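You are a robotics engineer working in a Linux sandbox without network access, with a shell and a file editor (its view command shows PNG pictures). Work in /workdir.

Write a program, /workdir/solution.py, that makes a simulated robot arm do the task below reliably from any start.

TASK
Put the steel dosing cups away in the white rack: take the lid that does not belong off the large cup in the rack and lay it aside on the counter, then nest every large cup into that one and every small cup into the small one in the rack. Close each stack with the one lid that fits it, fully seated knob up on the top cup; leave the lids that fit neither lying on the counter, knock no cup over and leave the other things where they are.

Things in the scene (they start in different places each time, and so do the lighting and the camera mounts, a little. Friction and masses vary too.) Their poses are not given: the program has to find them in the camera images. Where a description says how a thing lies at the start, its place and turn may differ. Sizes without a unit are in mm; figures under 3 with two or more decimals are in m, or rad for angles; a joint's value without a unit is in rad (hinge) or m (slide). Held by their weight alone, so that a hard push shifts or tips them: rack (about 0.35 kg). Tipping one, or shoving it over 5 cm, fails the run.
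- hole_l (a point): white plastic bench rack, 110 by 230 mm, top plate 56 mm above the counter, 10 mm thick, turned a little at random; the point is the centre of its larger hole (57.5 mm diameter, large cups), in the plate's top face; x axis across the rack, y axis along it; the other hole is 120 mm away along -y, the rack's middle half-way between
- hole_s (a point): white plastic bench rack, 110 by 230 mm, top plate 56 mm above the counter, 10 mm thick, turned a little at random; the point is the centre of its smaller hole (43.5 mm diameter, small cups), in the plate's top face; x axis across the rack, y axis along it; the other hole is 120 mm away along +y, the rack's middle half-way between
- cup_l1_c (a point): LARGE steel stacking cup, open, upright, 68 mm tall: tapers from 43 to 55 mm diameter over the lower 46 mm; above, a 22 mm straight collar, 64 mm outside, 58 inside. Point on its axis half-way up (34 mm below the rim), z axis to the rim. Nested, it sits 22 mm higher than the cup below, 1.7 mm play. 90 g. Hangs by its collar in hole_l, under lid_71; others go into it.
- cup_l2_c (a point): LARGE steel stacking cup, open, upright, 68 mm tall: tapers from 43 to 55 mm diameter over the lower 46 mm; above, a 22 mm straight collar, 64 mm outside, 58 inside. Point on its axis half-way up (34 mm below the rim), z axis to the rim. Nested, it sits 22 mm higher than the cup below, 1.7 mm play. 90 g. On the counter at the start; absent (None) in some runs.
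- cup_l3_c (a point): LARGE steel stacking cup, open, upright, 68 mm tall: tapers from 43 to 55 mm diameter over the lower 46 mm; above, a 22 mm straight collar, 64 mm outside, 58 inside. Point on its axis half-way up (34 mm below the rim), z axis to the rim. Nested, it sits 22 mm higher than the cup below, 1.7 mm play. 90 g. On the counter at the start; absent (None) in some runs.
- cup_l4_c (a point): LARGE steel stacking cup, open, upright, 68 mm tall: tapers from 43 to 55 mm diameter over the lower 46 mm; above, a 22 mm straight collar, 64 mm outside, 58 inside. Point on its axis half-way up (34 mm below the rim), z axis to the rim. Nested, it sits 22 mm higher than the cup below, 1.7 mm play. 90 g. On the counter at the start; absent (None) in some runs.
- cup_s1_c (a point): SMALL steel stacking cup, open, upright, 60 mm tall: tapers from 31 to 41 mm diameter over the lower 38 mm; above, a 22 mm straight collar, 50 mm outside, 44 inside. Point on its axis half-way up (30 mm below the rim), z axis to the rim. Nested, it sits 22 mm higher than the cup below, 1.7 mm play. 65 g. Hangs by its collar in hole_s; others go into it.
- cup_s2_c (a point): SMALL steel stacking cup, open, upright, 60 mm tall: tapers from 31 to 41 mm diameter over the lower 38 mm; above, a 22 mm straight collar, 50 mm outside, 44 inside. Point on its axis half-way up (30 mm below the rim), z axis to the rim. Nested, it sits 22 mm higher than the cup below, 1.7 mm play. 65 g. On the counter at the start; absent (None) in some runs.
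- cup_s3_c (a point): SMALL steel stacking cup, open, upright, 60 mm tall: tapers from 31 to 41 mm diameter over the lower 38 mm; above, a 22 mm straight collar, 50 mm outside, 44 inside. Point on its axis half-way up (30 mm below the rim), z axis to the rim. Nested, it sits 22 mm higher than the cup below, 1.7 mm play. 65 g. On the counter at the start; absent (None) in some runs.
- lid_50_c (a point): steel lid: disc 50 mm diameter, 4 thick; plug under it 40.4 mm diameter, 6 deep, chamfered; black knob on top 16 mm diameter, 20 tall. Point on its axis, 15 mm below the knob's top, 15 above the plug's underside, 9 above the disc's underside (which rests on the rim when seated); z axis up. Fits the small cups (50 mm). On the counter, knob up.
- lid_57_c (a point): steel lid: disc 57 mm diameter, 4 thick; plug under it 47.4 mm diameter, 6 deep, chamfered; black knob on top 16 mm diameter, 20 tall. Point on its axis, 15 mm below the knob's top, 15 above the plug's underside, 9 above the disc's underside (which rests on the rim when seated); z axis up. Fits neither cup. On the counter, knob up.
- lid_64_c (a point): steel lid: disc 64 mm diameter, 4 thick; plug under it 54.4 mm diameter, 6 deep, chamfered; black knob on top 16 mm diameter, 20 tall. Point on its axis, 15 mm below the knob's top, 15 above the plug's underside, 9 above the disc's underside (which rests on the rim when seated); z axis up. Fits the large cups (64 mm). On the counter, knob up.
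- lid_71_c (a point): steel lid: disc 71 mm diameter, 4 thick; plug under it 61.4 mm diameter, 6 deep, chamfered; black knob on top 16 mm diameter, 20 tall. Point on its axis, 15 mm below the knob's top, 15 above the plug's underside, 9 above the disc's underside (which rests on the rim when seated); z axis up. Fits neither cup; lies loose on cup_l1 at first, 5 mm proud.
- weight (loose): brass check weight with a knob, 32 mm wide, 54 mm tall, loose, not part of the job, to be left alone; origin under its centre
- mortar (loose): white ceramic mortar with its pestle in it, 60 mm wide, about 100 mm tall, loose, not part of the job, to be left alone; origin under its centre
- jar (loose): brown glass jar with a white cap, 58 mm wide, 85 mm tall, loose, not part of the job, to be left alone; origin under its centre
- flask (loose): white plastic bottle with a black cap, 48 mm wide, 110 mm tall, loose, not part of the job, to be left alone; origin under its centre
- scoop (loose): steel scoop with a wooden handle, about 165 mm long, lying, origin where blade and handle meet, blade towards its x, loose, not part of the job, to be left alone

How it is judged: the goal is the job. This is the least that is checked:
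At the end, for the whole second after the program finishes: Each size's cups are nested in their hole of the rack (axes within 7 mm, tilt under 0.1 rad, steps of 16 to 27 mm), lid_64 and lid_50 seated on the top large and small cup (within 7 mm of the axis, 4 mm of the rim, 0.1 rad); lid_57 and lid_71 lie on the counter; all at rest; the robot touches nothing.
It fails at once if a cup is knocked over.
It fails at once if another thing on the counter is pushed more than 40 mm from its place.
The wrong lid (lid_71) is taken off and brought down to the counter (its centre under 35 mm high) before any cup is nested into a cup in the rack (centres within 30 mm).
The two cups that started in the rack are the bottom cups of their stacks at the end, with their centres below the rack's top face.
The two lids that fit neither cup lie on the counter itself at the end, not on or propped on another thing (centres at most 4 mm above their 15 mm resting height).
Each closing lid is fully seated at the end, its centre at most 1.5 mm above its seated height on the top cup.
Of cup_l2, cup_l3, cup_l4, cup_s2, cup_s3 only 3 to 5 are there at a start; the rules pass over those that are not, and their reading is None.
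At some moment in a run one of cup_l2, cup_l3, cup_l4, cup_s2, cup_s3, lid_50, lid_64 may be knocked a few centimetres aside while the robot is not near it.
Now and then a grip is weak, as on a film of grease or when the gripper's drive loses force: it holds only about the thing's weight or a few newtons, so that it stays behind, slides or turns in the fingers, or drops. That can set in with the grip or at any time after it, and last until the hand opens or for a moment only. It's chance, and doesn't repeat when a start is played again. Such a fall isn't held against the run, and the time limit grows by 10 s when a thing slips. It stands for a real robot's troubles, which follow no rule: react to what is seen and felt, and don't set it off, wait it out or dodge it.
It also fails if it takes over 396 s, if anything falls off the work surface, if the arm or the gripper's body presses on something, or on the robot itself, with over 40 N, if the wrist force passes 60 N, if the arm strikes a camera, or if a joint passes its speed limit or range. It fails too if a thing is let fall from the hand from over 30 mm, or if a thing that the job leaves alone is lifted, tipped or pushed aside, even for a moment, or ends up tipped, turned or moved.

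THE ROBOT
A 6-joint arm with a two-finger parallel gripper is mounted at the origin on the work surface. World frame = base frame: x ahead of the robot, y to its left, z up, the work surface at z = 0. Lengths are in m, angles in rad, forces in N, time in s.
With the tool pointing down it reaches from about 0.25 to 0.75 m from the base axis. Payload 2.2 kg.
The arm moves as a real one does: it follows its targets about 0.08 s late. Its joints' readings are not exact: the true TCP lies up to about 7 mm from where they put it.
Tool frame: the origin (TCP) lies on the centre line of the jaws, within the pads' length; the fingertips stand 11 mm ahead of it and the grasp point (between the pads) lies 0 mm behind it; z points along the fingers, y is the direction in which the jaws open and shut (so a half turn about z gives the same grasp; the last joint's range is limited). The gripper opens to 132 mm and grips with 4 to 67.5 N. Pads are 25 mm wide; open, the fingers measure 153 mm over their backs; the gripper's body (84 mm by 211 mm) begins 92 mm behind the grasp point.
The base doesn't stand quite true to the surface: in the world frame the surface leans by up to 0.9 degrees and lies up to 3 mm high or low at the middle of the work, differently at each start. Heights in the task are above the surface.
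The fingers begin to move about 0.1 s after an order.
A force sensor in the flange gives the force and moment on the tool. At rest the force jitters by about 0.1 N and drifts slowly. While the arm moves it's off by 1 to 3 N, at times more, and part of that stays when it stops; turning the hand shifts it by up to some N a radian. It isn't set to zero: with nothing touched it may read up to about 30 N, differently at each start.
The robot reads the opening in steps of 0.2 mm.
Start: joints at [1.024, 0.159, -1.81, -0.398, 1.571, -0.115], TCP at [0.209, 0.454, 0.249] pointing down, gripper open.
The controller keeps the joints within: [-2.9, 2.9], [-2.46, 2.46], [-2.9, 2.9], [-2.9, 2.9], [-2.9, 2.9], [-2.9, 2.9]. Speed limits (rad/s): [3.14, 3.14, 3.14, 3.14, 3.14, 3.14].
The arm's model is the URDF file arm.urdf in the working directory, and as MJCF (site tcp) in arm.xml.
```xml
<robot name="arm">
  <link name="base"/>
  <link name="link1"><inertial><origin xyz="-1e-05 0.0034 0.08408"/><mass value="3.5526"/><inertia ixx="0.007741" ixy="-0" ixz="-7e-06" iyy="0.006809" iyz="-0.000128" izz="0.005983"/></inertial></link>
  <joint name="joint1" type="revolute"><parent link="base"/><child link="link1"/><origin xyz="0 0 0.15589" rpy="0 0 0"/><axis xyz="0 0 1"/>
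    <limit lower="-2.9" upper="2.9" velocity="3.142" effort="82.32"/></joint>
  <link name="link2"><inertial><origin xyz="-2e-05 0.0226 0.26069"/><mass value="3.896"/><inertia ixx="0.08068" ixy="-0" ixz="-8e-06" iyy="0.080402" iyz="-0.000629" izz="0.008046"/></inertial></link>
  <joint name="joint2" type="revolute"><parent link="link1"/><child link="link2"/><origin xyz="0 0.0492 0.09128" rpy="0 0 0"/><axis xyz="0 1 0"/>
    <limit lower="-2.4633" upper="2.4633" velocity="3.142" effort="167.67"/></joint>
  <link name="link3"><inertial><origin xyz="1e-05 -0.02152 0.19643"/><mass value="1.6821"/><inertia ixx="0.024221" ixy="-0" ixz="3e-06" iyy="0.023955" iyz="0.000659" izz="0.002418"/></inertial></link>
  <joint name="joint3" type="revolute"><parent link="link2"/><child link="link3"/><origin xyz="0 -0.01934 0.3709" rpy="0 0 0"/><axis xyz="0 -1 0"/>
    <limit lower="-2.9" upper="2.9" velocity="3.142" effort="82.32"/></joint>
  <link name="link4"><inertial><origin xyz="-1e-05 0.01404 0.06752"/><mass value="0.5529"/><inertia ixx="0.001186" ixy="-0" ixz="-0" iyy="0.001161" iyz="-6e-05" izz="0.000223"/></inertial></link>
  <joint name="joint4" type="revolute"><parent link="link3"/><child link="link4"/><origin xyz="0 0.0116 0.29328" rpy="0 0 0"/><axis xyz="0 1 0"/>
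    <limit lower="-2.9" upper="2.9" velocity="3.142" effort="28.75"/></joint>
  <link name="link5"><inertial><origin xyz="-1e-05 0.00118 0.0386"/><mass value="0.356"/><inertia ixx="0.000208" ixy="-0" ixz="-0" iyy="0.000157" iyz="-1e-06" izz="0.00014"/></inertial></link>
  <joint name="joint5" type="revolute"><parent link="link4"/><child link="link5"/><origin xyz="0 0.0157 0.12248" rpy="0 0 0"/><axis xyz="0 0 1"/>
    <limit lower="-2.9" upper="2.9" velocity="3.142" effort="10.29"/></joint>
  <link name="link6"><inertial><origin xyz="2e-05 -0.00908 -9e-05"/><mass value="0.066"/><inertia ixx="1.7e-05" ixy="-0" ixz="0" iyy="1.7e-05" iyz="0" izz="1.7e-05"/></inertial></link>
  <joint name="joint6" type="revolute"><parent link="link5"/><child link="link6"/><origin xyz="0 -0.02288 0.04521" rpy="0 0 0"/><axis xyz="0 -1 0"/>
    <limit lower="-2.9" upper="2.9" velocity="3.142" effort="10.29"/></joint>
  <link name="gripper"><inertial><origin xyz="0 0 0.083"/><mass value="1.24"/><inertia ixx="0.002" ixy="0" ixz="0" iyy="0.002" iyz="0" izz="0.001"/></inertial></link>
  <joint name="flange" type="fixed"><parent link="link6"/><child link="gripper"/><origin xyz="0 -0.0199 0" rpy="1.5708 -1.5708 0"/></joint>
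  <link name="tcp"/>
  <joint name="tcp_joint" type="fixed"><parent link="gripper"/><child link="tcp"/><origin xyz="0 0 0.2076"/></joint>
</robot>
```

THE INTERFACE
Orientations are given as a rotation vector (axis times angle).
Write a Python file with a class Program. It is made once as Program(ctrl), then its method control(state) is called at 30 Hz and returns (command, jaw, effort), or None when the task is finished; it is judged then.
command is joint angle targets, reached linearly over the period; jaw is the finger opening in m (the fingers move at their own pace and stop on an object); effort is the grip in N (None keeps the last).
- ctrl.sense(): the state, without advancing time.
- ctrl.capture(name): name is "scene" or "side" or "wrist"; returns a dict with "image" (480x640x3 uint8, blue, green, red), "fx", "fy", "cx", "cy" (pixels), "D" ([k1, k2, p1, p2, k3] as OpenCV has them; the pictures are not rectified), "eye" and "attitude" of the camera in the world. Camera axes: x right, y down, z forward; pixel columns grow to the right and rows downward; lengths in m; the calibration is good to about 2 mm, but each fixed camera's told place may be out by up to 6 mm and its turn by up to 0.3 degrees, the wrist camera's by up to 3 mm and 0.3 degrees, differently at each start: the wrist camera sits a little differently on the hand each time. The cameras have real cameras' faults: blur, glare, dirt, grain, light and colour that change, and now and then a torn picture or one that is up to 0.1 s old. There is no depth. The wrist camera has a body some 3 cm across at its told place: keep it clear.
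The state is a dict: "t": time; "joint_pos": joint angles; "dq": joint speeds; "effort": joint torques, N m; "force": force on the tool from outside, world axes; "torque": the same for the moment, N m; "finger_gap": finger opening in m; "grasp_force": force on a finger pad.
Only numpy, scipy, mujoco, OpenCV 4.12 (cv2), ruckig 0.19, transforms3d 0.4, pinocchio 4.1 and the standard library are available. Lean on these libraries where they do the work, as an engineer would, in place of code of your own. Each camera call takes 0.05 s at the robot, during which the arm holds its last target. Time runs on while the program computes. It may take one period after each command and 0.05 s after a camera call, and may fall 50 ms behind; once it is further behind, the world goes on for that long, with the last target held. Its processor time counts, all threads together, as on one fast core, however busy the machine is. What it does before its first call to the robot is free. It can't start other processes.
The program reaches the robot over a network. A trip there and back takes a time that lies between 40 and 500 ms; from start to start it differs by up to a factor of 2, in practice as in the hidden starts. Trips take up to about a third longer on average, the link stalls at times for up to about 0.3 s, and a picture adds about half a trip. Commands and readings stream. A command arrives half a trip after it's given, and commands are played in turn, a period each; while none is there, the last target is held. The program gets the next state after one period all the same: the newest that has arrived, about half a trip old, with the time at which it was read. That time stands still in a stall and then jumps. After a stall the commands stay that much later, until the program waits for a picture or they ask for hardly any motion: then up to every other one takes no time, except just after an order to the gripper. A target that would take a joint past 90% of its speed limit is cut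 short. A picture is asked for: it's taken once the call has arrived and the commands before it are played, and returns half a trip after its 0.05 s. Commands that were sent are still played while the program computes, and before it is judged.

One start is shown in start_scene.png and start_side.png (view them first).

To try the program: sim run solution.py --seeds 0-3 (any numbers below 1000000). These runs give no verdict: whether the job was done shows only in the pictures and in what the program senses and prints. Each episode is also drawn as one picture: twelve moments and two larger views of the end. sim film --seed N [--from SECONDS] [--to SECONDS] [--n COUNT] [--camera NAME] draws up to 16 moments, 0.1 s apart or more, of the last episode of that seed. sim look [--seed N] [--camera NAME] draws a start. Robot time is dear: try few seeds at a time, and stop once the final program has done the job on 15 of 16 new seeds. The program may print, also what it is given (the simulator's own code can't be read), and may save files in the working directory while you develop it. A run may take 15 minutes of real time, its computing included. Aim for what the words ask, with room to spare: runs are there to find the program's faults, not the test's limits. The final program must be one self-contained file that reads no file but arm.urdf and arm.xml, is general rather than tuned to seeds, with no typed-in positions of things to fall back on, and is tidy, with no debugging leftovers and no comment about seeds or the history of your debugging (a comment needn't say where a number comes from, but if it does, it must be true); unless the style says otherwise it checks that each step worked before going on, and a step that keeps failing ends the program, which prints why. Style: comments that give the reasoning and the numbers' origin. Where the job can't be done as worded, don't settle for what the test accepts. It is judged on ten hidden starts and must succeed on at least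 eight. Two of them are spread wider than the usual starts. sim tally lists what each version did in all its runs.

```bash
cd /workdir; ls -la; cat arm.xml; sim --help; nproc; free -g
```

View /workdir/start_scene.png

View /workdir/start_side.png

```text
total 884
drwxr-xr-x  3 agent agent   4096 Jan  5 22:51 .
drwxr-xr-x 23 root  root    4096 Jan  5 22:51 ..
-rw-r--r--  1 agent agent   3021 Jan  1  1970 arm.urdf
-rw-r--r--  1 agent agent   2059 Jan  1  1970 arm.xml
drwxr-xr-x  2 agent agent   4096 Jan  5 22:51 pics
-rw-r--r--  1 agent agent 480268 Jan  1  1970 start_scene.png
-rw-r--r--  1 agent agent 400915 Jan  1  1970 start_side.png
<mujoco model="arm">
  <compiler angle="radian" eulerseq="XYZ"/>
  <worldbody>
    <body name="link1" pos="0 0 0.15589" euler="0 0 0">
      <joint name="joint1" axis="0 0 1" range="-2.9 2.9" armature="1.7"/>
      <inertial pos="-1e-05 0.0034 0.08408" mass="3.5526" fullinertia="0.007741 0.006809 0.005983 -0 -7e-06 -0.000128"/>
      <body name="link2" pos="0 0.0492 0.09128" euler="0 0 0">
        <joint name="joint2" axis="0 1 0" range="-2.4633 2.4633" armature="4.17"/>
        <inertial pos="-2e-05 0.0226 0.26069" mass="3.896" fullinertia="0.08068 0.080402 0.008046 -0 -8e-06 -0.000629"/>
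        <body name="link3" pos="0 -0.01934 0.3709" euler="0 0 0">
          <joint name="joint3" axis="0 -1 0" range="-2.9 2.9" armature="1.51"/>
          <inertial pos="1e-05 -0.02152 0.19643" mass="1.6821" fullinertia="0.024221 0.023955 0.002418 -0 3e-06 0.000659"/>
          <body name="link4" pos="0 0.0116 0.29328" euler="0 0 0">
            <joint name="joint4" axis="0 1 0" range="-2.9 2.9" armature="0.213"/>
            <inertial pos="-1e-05 0.01404 0.06752" mass="0.5529" fullinertia="0.001186 0.001161 0.000223 -0 -0 -6e-05"/>
            <body name="link5" pos="0 0.0157 0.12248" euler="0 0 0">
              <joint name="joint5" axis="0 0 1" range="-2.9 2.9" armature="0.0499"/>
              <inertial pos="-1e-05 0.00118 0.0386" mass="0.356" fullinertia="0.000208 0.000157 0.00014 -0 -0 -1e-06"/>
              <body name="link6" pos="0 -0.02288 0.04521" euler="0 0 0">
                <joint name="joint6" axis="0 -1 0" range="-2.9 2.9" armature="0.04"/>
                <inertial pos="2e-05 -0.00908 -9e-05" mass="0.066" fullinertia="1.7e-05 1.7e-05 1.7e-05 -0 0 0"/>
                <body name="gripper" pos="0 -0.0199 0" euler="1.5708 -1.5708 0">
                  <inertial pos="0 0 0.083" mass="1.24" diaginertia="0.002 0.002 0.001"/>
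                  <site name="tcp" pos="0 0 0.2076"/>
                </body>
              </body>
            </body>
          </body>
        </body>
      </body>
    </body>
  </worldbody>
</mujoco>usage: sim [-h] {run,look,film,tally} ...

positional arguments:
  {run,look,film,tally}

options:
  -h, --help            show this help message and exit
4
               total        used        free      shared  buff/cache   available
Mem:               7           0           7           0           0           7
Swap:              0           0           0
```

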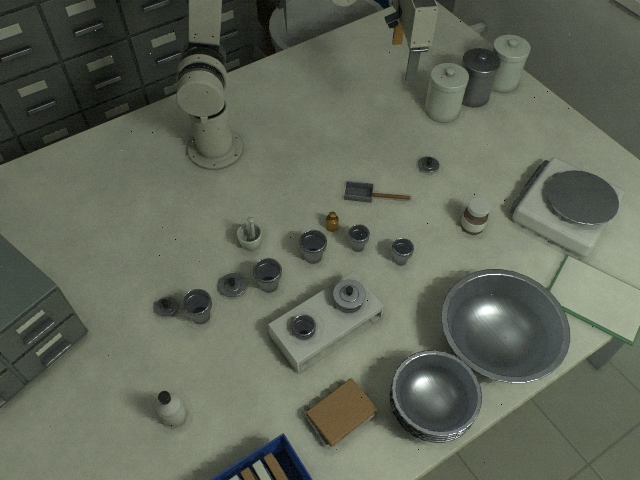

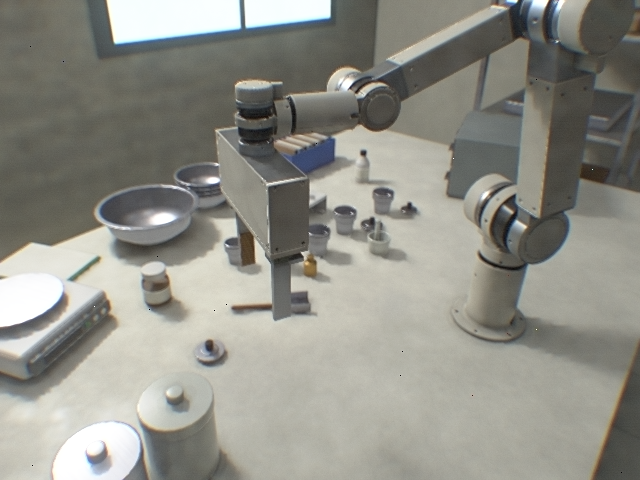

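```bash
cd /workdir; for c in run look film tally; do sim $c --help; done; sim tally; for s in 1 2 3 4 5 6; do sim look --seed $s --camera scene; done; sim look --seed 1 --camera wrist; ls pics; python3 -V
```

```text
usage: sim run [-h] [--seeds SEEDS] [--film] program

positional arguments:
  program

options:
  -h, --help     show this help message and exit
  --seeds SEEDS
  --film
usage: sim look [-h] [--seed SEED] [--camera CAMERA]

options:
  -h, --help       show this help message and exit
  --seed SEED
  --camera CAMERA
usage: sim film [-h] [--seed SEED] [--from START] [--to STOP] [--n N]
                [--camera CAMERA]

options:
  -h, --help       show this help message and exit
  --seed SEED
  --from START
  --to STOP
  --n N
  --camera CAMERA
usage: sim tally [-h] [program]

positional arguments:
  program

options:
  -h, --help  show this help message and exit
no runs yet
picture: /workdir/pics/look_1.png
picture: /workdir/pics/look_2.png
picture: /workdir/pics/look_3.png
picture: /workdir/pics/look_4.png
picture: /workdir/pics/look_5.png
picture: /workdir/pics/look_6.png
picture: /workdir/pics/look_7.png
look_1.png
look_2.png
look_3.png
look_4.png
look_5.png
look_6.png
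look_7.png
Python 3.13.15
```

```bash
cd /workdir; python3 -c "
import cv2,numpy as np
I=[cv2.imread(f'pics/look_{i}.png') for i in range(1,8)]
print([i.shape for i in I])
cv2.imwrite('m.png',np.vstack([np.hstack(I[0:3]),np.hstack(I[3:6])]))"
```

View /workdir/m.png

View /workdir/pics/look_7.png

```text
[(480, 640, 3), (480, 640, 3), (480, 640, 3), (480, 640, 3), (480, 640, 3), (480, 640, 3), (480, 640, 3)]
```

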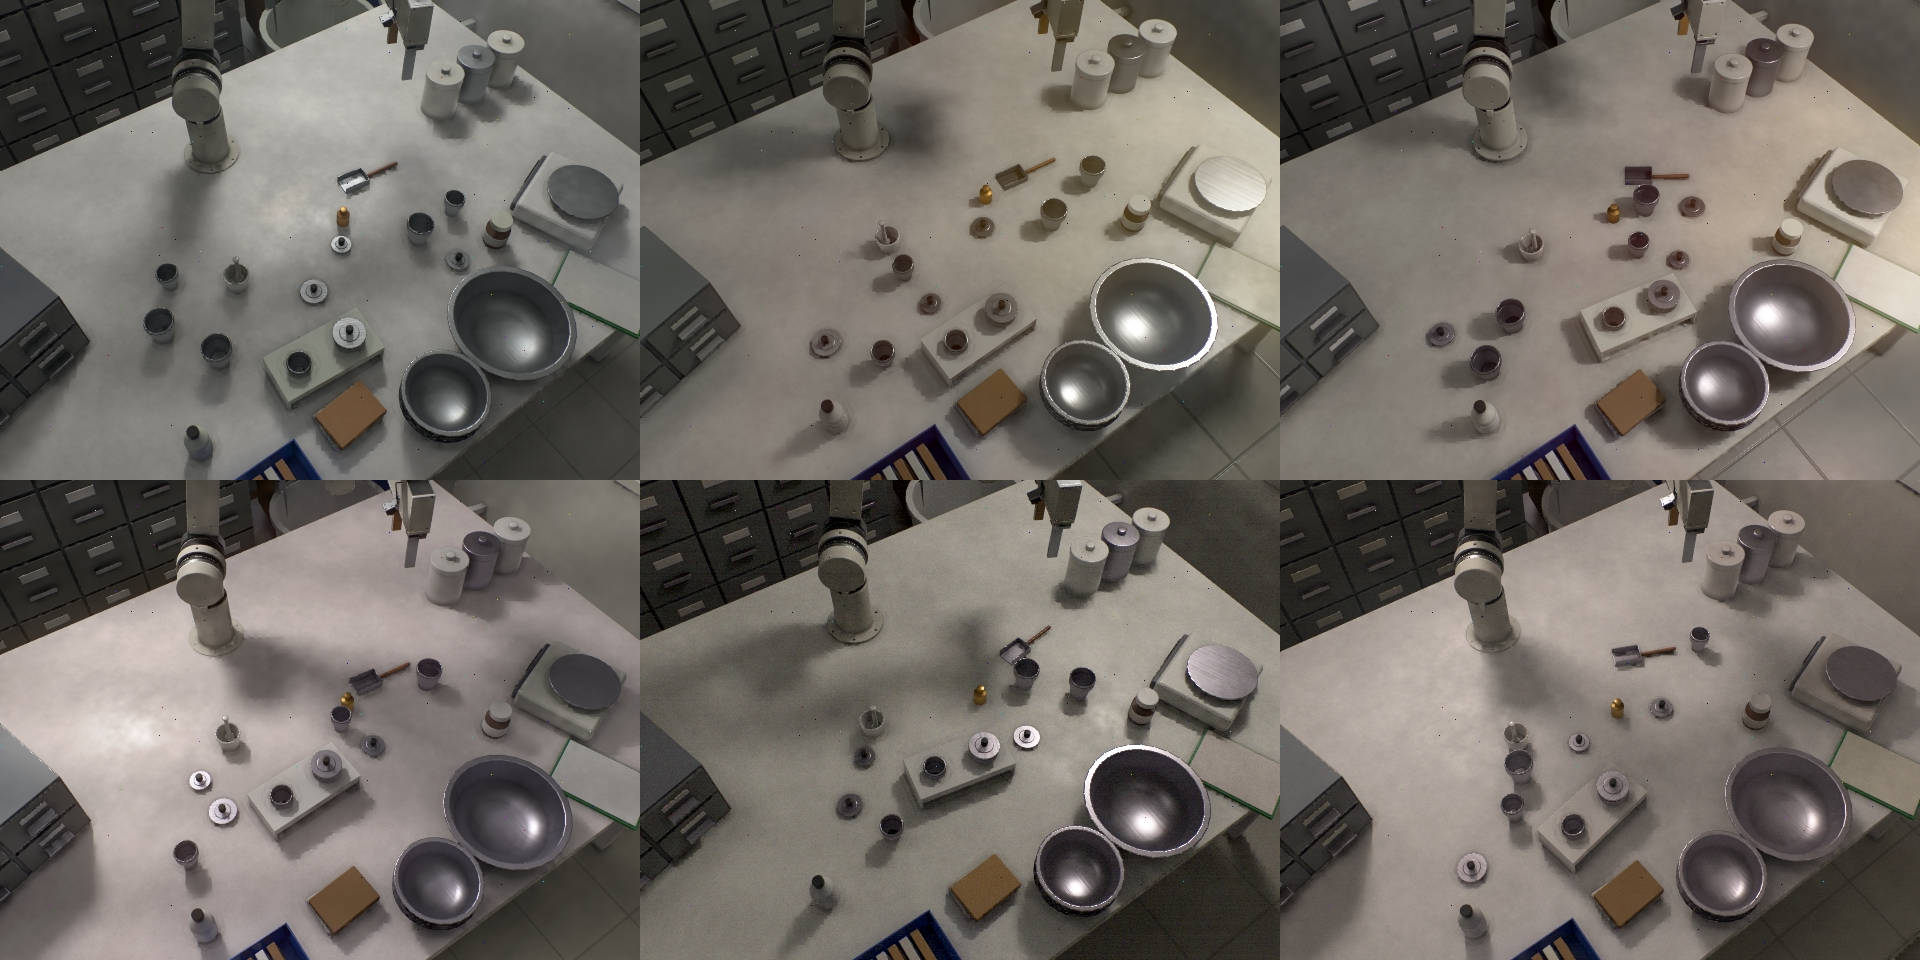

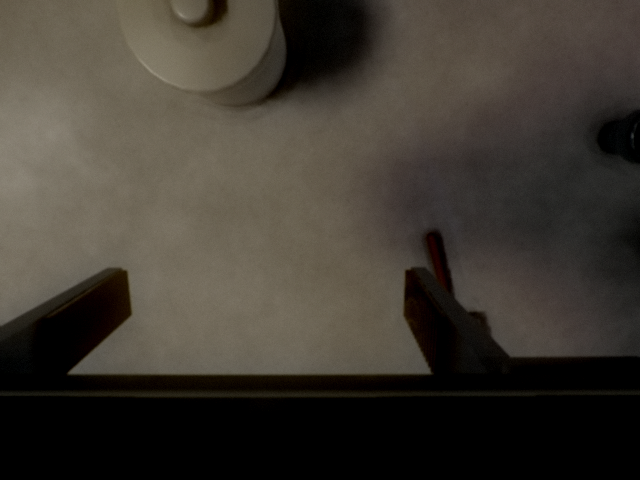

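```bash
cd /workdir; mkdir -p dev data; cat > dev/p0.py <<'E'
import numpy as np, mujoco, time
from scipy.spatial.transform import Rotation as Ro
np.set_printoptions(precision=4,suppress=True)
class Program:
    def __init__(s,c):
        s.c=c; s.m=mujoco.MjModel.from_xml_path('arm.xml'); s.d=mujoco.MjData(s.m); s.n=0
    def control(s,st):
        s.n+=1
        if s.n==1:
            s.q=np.array(st['joint_pos']); print(st)
            s.d.qpos[:]=s.q; mujoco.mj_kinematics(s.m,s.d)
            p=s.d.site_xpos[0];R=s.d.site_xmat[0].reshape(3,3); print(p,R)
            for n in ['scene','side','wrist','wrist']:
                c=s.c.capture(n); c.pop('image'); print(n,c, s.c.sense()['t'])
            print(R.T@(c['eye']-p), R.T@Ro.from_rotvec(c['attitude']).as_matrix())
        if s.n%3==0: print(s.n,st['t'],st['finger_gap'],st['grasp_force'],np.array(st['force']),np.array(st['torque']),np.array(st['joint_pos'])-s.q)
        if s.n>75: return None
        return s.q,0.0,20
E
sim run dev/p0.py --seeds 1
```

```text
seed 1: ran (5.7 s)
  peaks (forces smoothed over 0.04 s; joint_speed as a share of its limit): {'wrist_N': 0.03, 'joint_speed': 0.0}
  printed:
    {'t': 0.0, 'joint_pos': array([ 1.0244,  0.1595, -1.8106, -0.3972,  1.5708, -0.1146]), 'dq': array([-0.0005,  0.0002, -0.0013,  0.0008,  0.0019,  0.0013]), 'effort': array([ -0.1523, -22.8424,  11.8278,  -3.0289,   0.0236,   0.0404]), 'force': array([  1.5893, -10.4429,  -4.6966]), 'torque': array([-0.1027,  0.0502, -0.1308]), 'grasp_force': 0.0, 'finger_gap': 0.1323}
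    [0.209  0.4537 0.2486] [[ 0.4185  0.9082 -0.0011]
     [ 0.9082 -0.4185 -0.0018]
     [-0.0021 -0.0003 -1.    ]]
    scene {'fx': 616.6666666666666, 'fy': 616.6666666666666, 'cx': 319.5, 'cy': 239.5, 'D': array([0., 0., 0., 0., 0.]), 'eye': array([ 1.128 , -0.4303,  1.2234]), 'attitude': array([-2.2746, -1.1798,  0.3818])} 0.3
    side {'fx': 490.5, 'fy': 490.5, 'cx': 316.42, 'cy': 217.2, 'D': array([-0.,  0.,  0.,  0.,  0.]), 'eye': array([-0.2232,  0.8777,  0.6974]), 'attitude': array([-0.8063,  2.3207, -1.3437])} 0.7583
    wrist {'fx': 432.4, 'fy': 432.2, 'cx': 320.5, 'cy': 239.9, 'D': array([-0.028 ,  0.0185,  0.    ,  0.    ,  0.    ]), 'eye': array([0.2599, 0.505 , 0.4363]), 'attitude': array([ 2.8601, -0.6278, -0.0679])} 1.1917
    wrist {'fx': 432.4, 'fy': 432.2, 'cx': 320.5, 'cy': 239.9, 'D': array([-0.028 ,  0.0185,  0.    ,  0.    ,  0.    ]), 'eye': array([0.2599, 0.505 , 0.4363]), 'attitude': array([ 2.8601, -0.6278, -0.0679])} 1.6417
    [ 0.0675  0.0247 -0.1878] [[-0.0003 -0.9769 -0.2137]
     [ 1.     -0.0005  0.0006]
     [-0.0007 -0.2137  0.9769]]
    3 1.7083 0.1323 0.0 [  1.6003 -10.4214  -4.8126] [-0.1187  0.0437 -0.1377] [-0.  0. -0. -0. -0. -0.]
    6 1.7917 0.1323 0.0 [  1.3908 -10.347   -4.6392] [-0.1215  0.0467 -0.1263] [ 0.  0. -0.  0. -0. -0.]
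    9 1.8833 0.1323 0.0 [  1.3758 -10.3857  -4.6421] [-0.1295  0.045  -0.1475] [-0.  0.  0.  0. -0.  0.]
    12 2.0167 0.129087 0.0 [  1.5981 -10.2724  -4.5334] [-0.1259  0.0485 -0.1379] [ 0.  0. -0.  0. -0.  0.]
    15 2.1083 0.10848600000000001 0.0 [  1.4957 -10.1173  -4.8635] [-0.1034  0.0449 -0.1442] [-0.  0.  0.  0. -0.  0.]
    18 2.1917 0.08561700000000001 0.0 [  1.4735 -10.3908  -4.4585] [-0.1052  0.0365 -0.1317] [ 0. -0. -0.  0.  0. -0.]
    21 2.3083 0.05273100000000001 0.0 [  1.633  -10.2628  -4.5826] [-0.1128  0.0319 -0.1404] [ 0. -0. -0. -0. -0.  0.]
    24 2.4083 0.024381000000000003 0.0 [  1.5619 -10.4942  -4.6611] [-0.1048  0.0367 -0.1228] [-0. -0. -0. -0.  0. -0.]
    27 2.5167 0.003024 0.0 [  1.4116 -10.5912  -4.7284] [-0.1118  0.043  -0.1263] [ 0. -0. -0.  0.  0.  0.]
    30 2.5667 0.001134 0.0 [  1.3354 -10.2982  -4.8541] [-0.1028  0.0373 -0.1329] [ 0. -0. -0.  0. -0. -0.]
    33 2.65 0.000378 0.0 [  1.4358 -10.2559  -4.5485] [-0.1172  0.0364 -0.1322] [ 0.     -0.      0.      0.0001  0.      0.    ]
    36 2.8083 0.000378 0.0 [  1.5997 -10.3675  -4.564 ] [-0.1121  0.047  -0.1392] [-0. -0. -0. -0. -0. -0.]
    39 2.9083 0.000378 0.0 [  1.4941 -10.5426  -4.6541] [-0.1155  0.0382 -0.1373] [ 0. -0.  0.  0. -0.  0.]
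    42 3.0083 0.000378 0.0 [  1.4862 -10.3381  -4.6508] [-0.1248  0.0413 -0.1475] [-0.     -0.      0.      0.0001 -0.0001  0.    ]
    45 3.1083 0.000378 0.0 [  1.5037 -10.3224  -4.8192] [-0.1146  0.0463 -0.1337] [-0. -0. -0.  0.  0. -0.]
    48 3.2083 0.000378 0.0 [  1.7911 -10.3632  -5.0624] [-0.1043  0.0458 -0.139 ] [ 0. -0.  0.  0.  0. -0.]
    51 3.3083 0.000378 0.0 [  1.5412 -10.1887  -4.8953] [-0.1185  0.0583 -0.1332] [ 0. -0. -0.  0. -0. -0.]
    54 3.4083 0.000378 0.0 [  1.6366 -10.5024  -4.5674] [-0.1115  0.039  -0.129 ] [-0.  0.  0. -0. -0. -0.]
    57 3.4833 0.000378 0.0 [  1.5987 -10.2368  -4.6453] [-0.1141  0.0459 -0.1325] [ 0. -0.  0.  0.  0. -0.]
    60 3.6083 0.000378 0.0 [  1.4032 -10.2675  -4.5873] [-0.1038  0.0467 -0.143 ] [ 0.      0.      0.0001 -0.      0.     -0.    ]
    63 3.7167 0.000378 0.0 [  1.3579 -10.5598  -4.6522] [-0.1182  0.0496 -0.1344] [-0. -0. -0.  0. -0. -0.]
    66 3.8167 0.000378 0.0 [  1.9167 -10.5325  -4.8314] [-0.1098  0.0571 -0.1198] [-0. -0.  0.  0. -0. -0.]
    69 3.9 0.000378 0.0 [  1.3465 -10.2673  -4.5996] [-0.104   0.0511 -0.1264] [ 0.  0. -0.  0. -0. -0.]
    72 4.0083 0.000378 0.0 [  1.4415 -10.0783  -4.794 ] [-0.123   0.0477 -0.1263] [ 0. -0.  0.  0.  0. -0.]
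    75 4.0917 0.000378 0.0 [  1.4422 -10.1038  -4.7737] [-0.1114  0.0419 -0.135 ] [ 0.     -0.     -0.     -0.     -0.     -0.0001]
seed 1 drawn, picture: /workdir/pics/film_1_1.png
1 run
```

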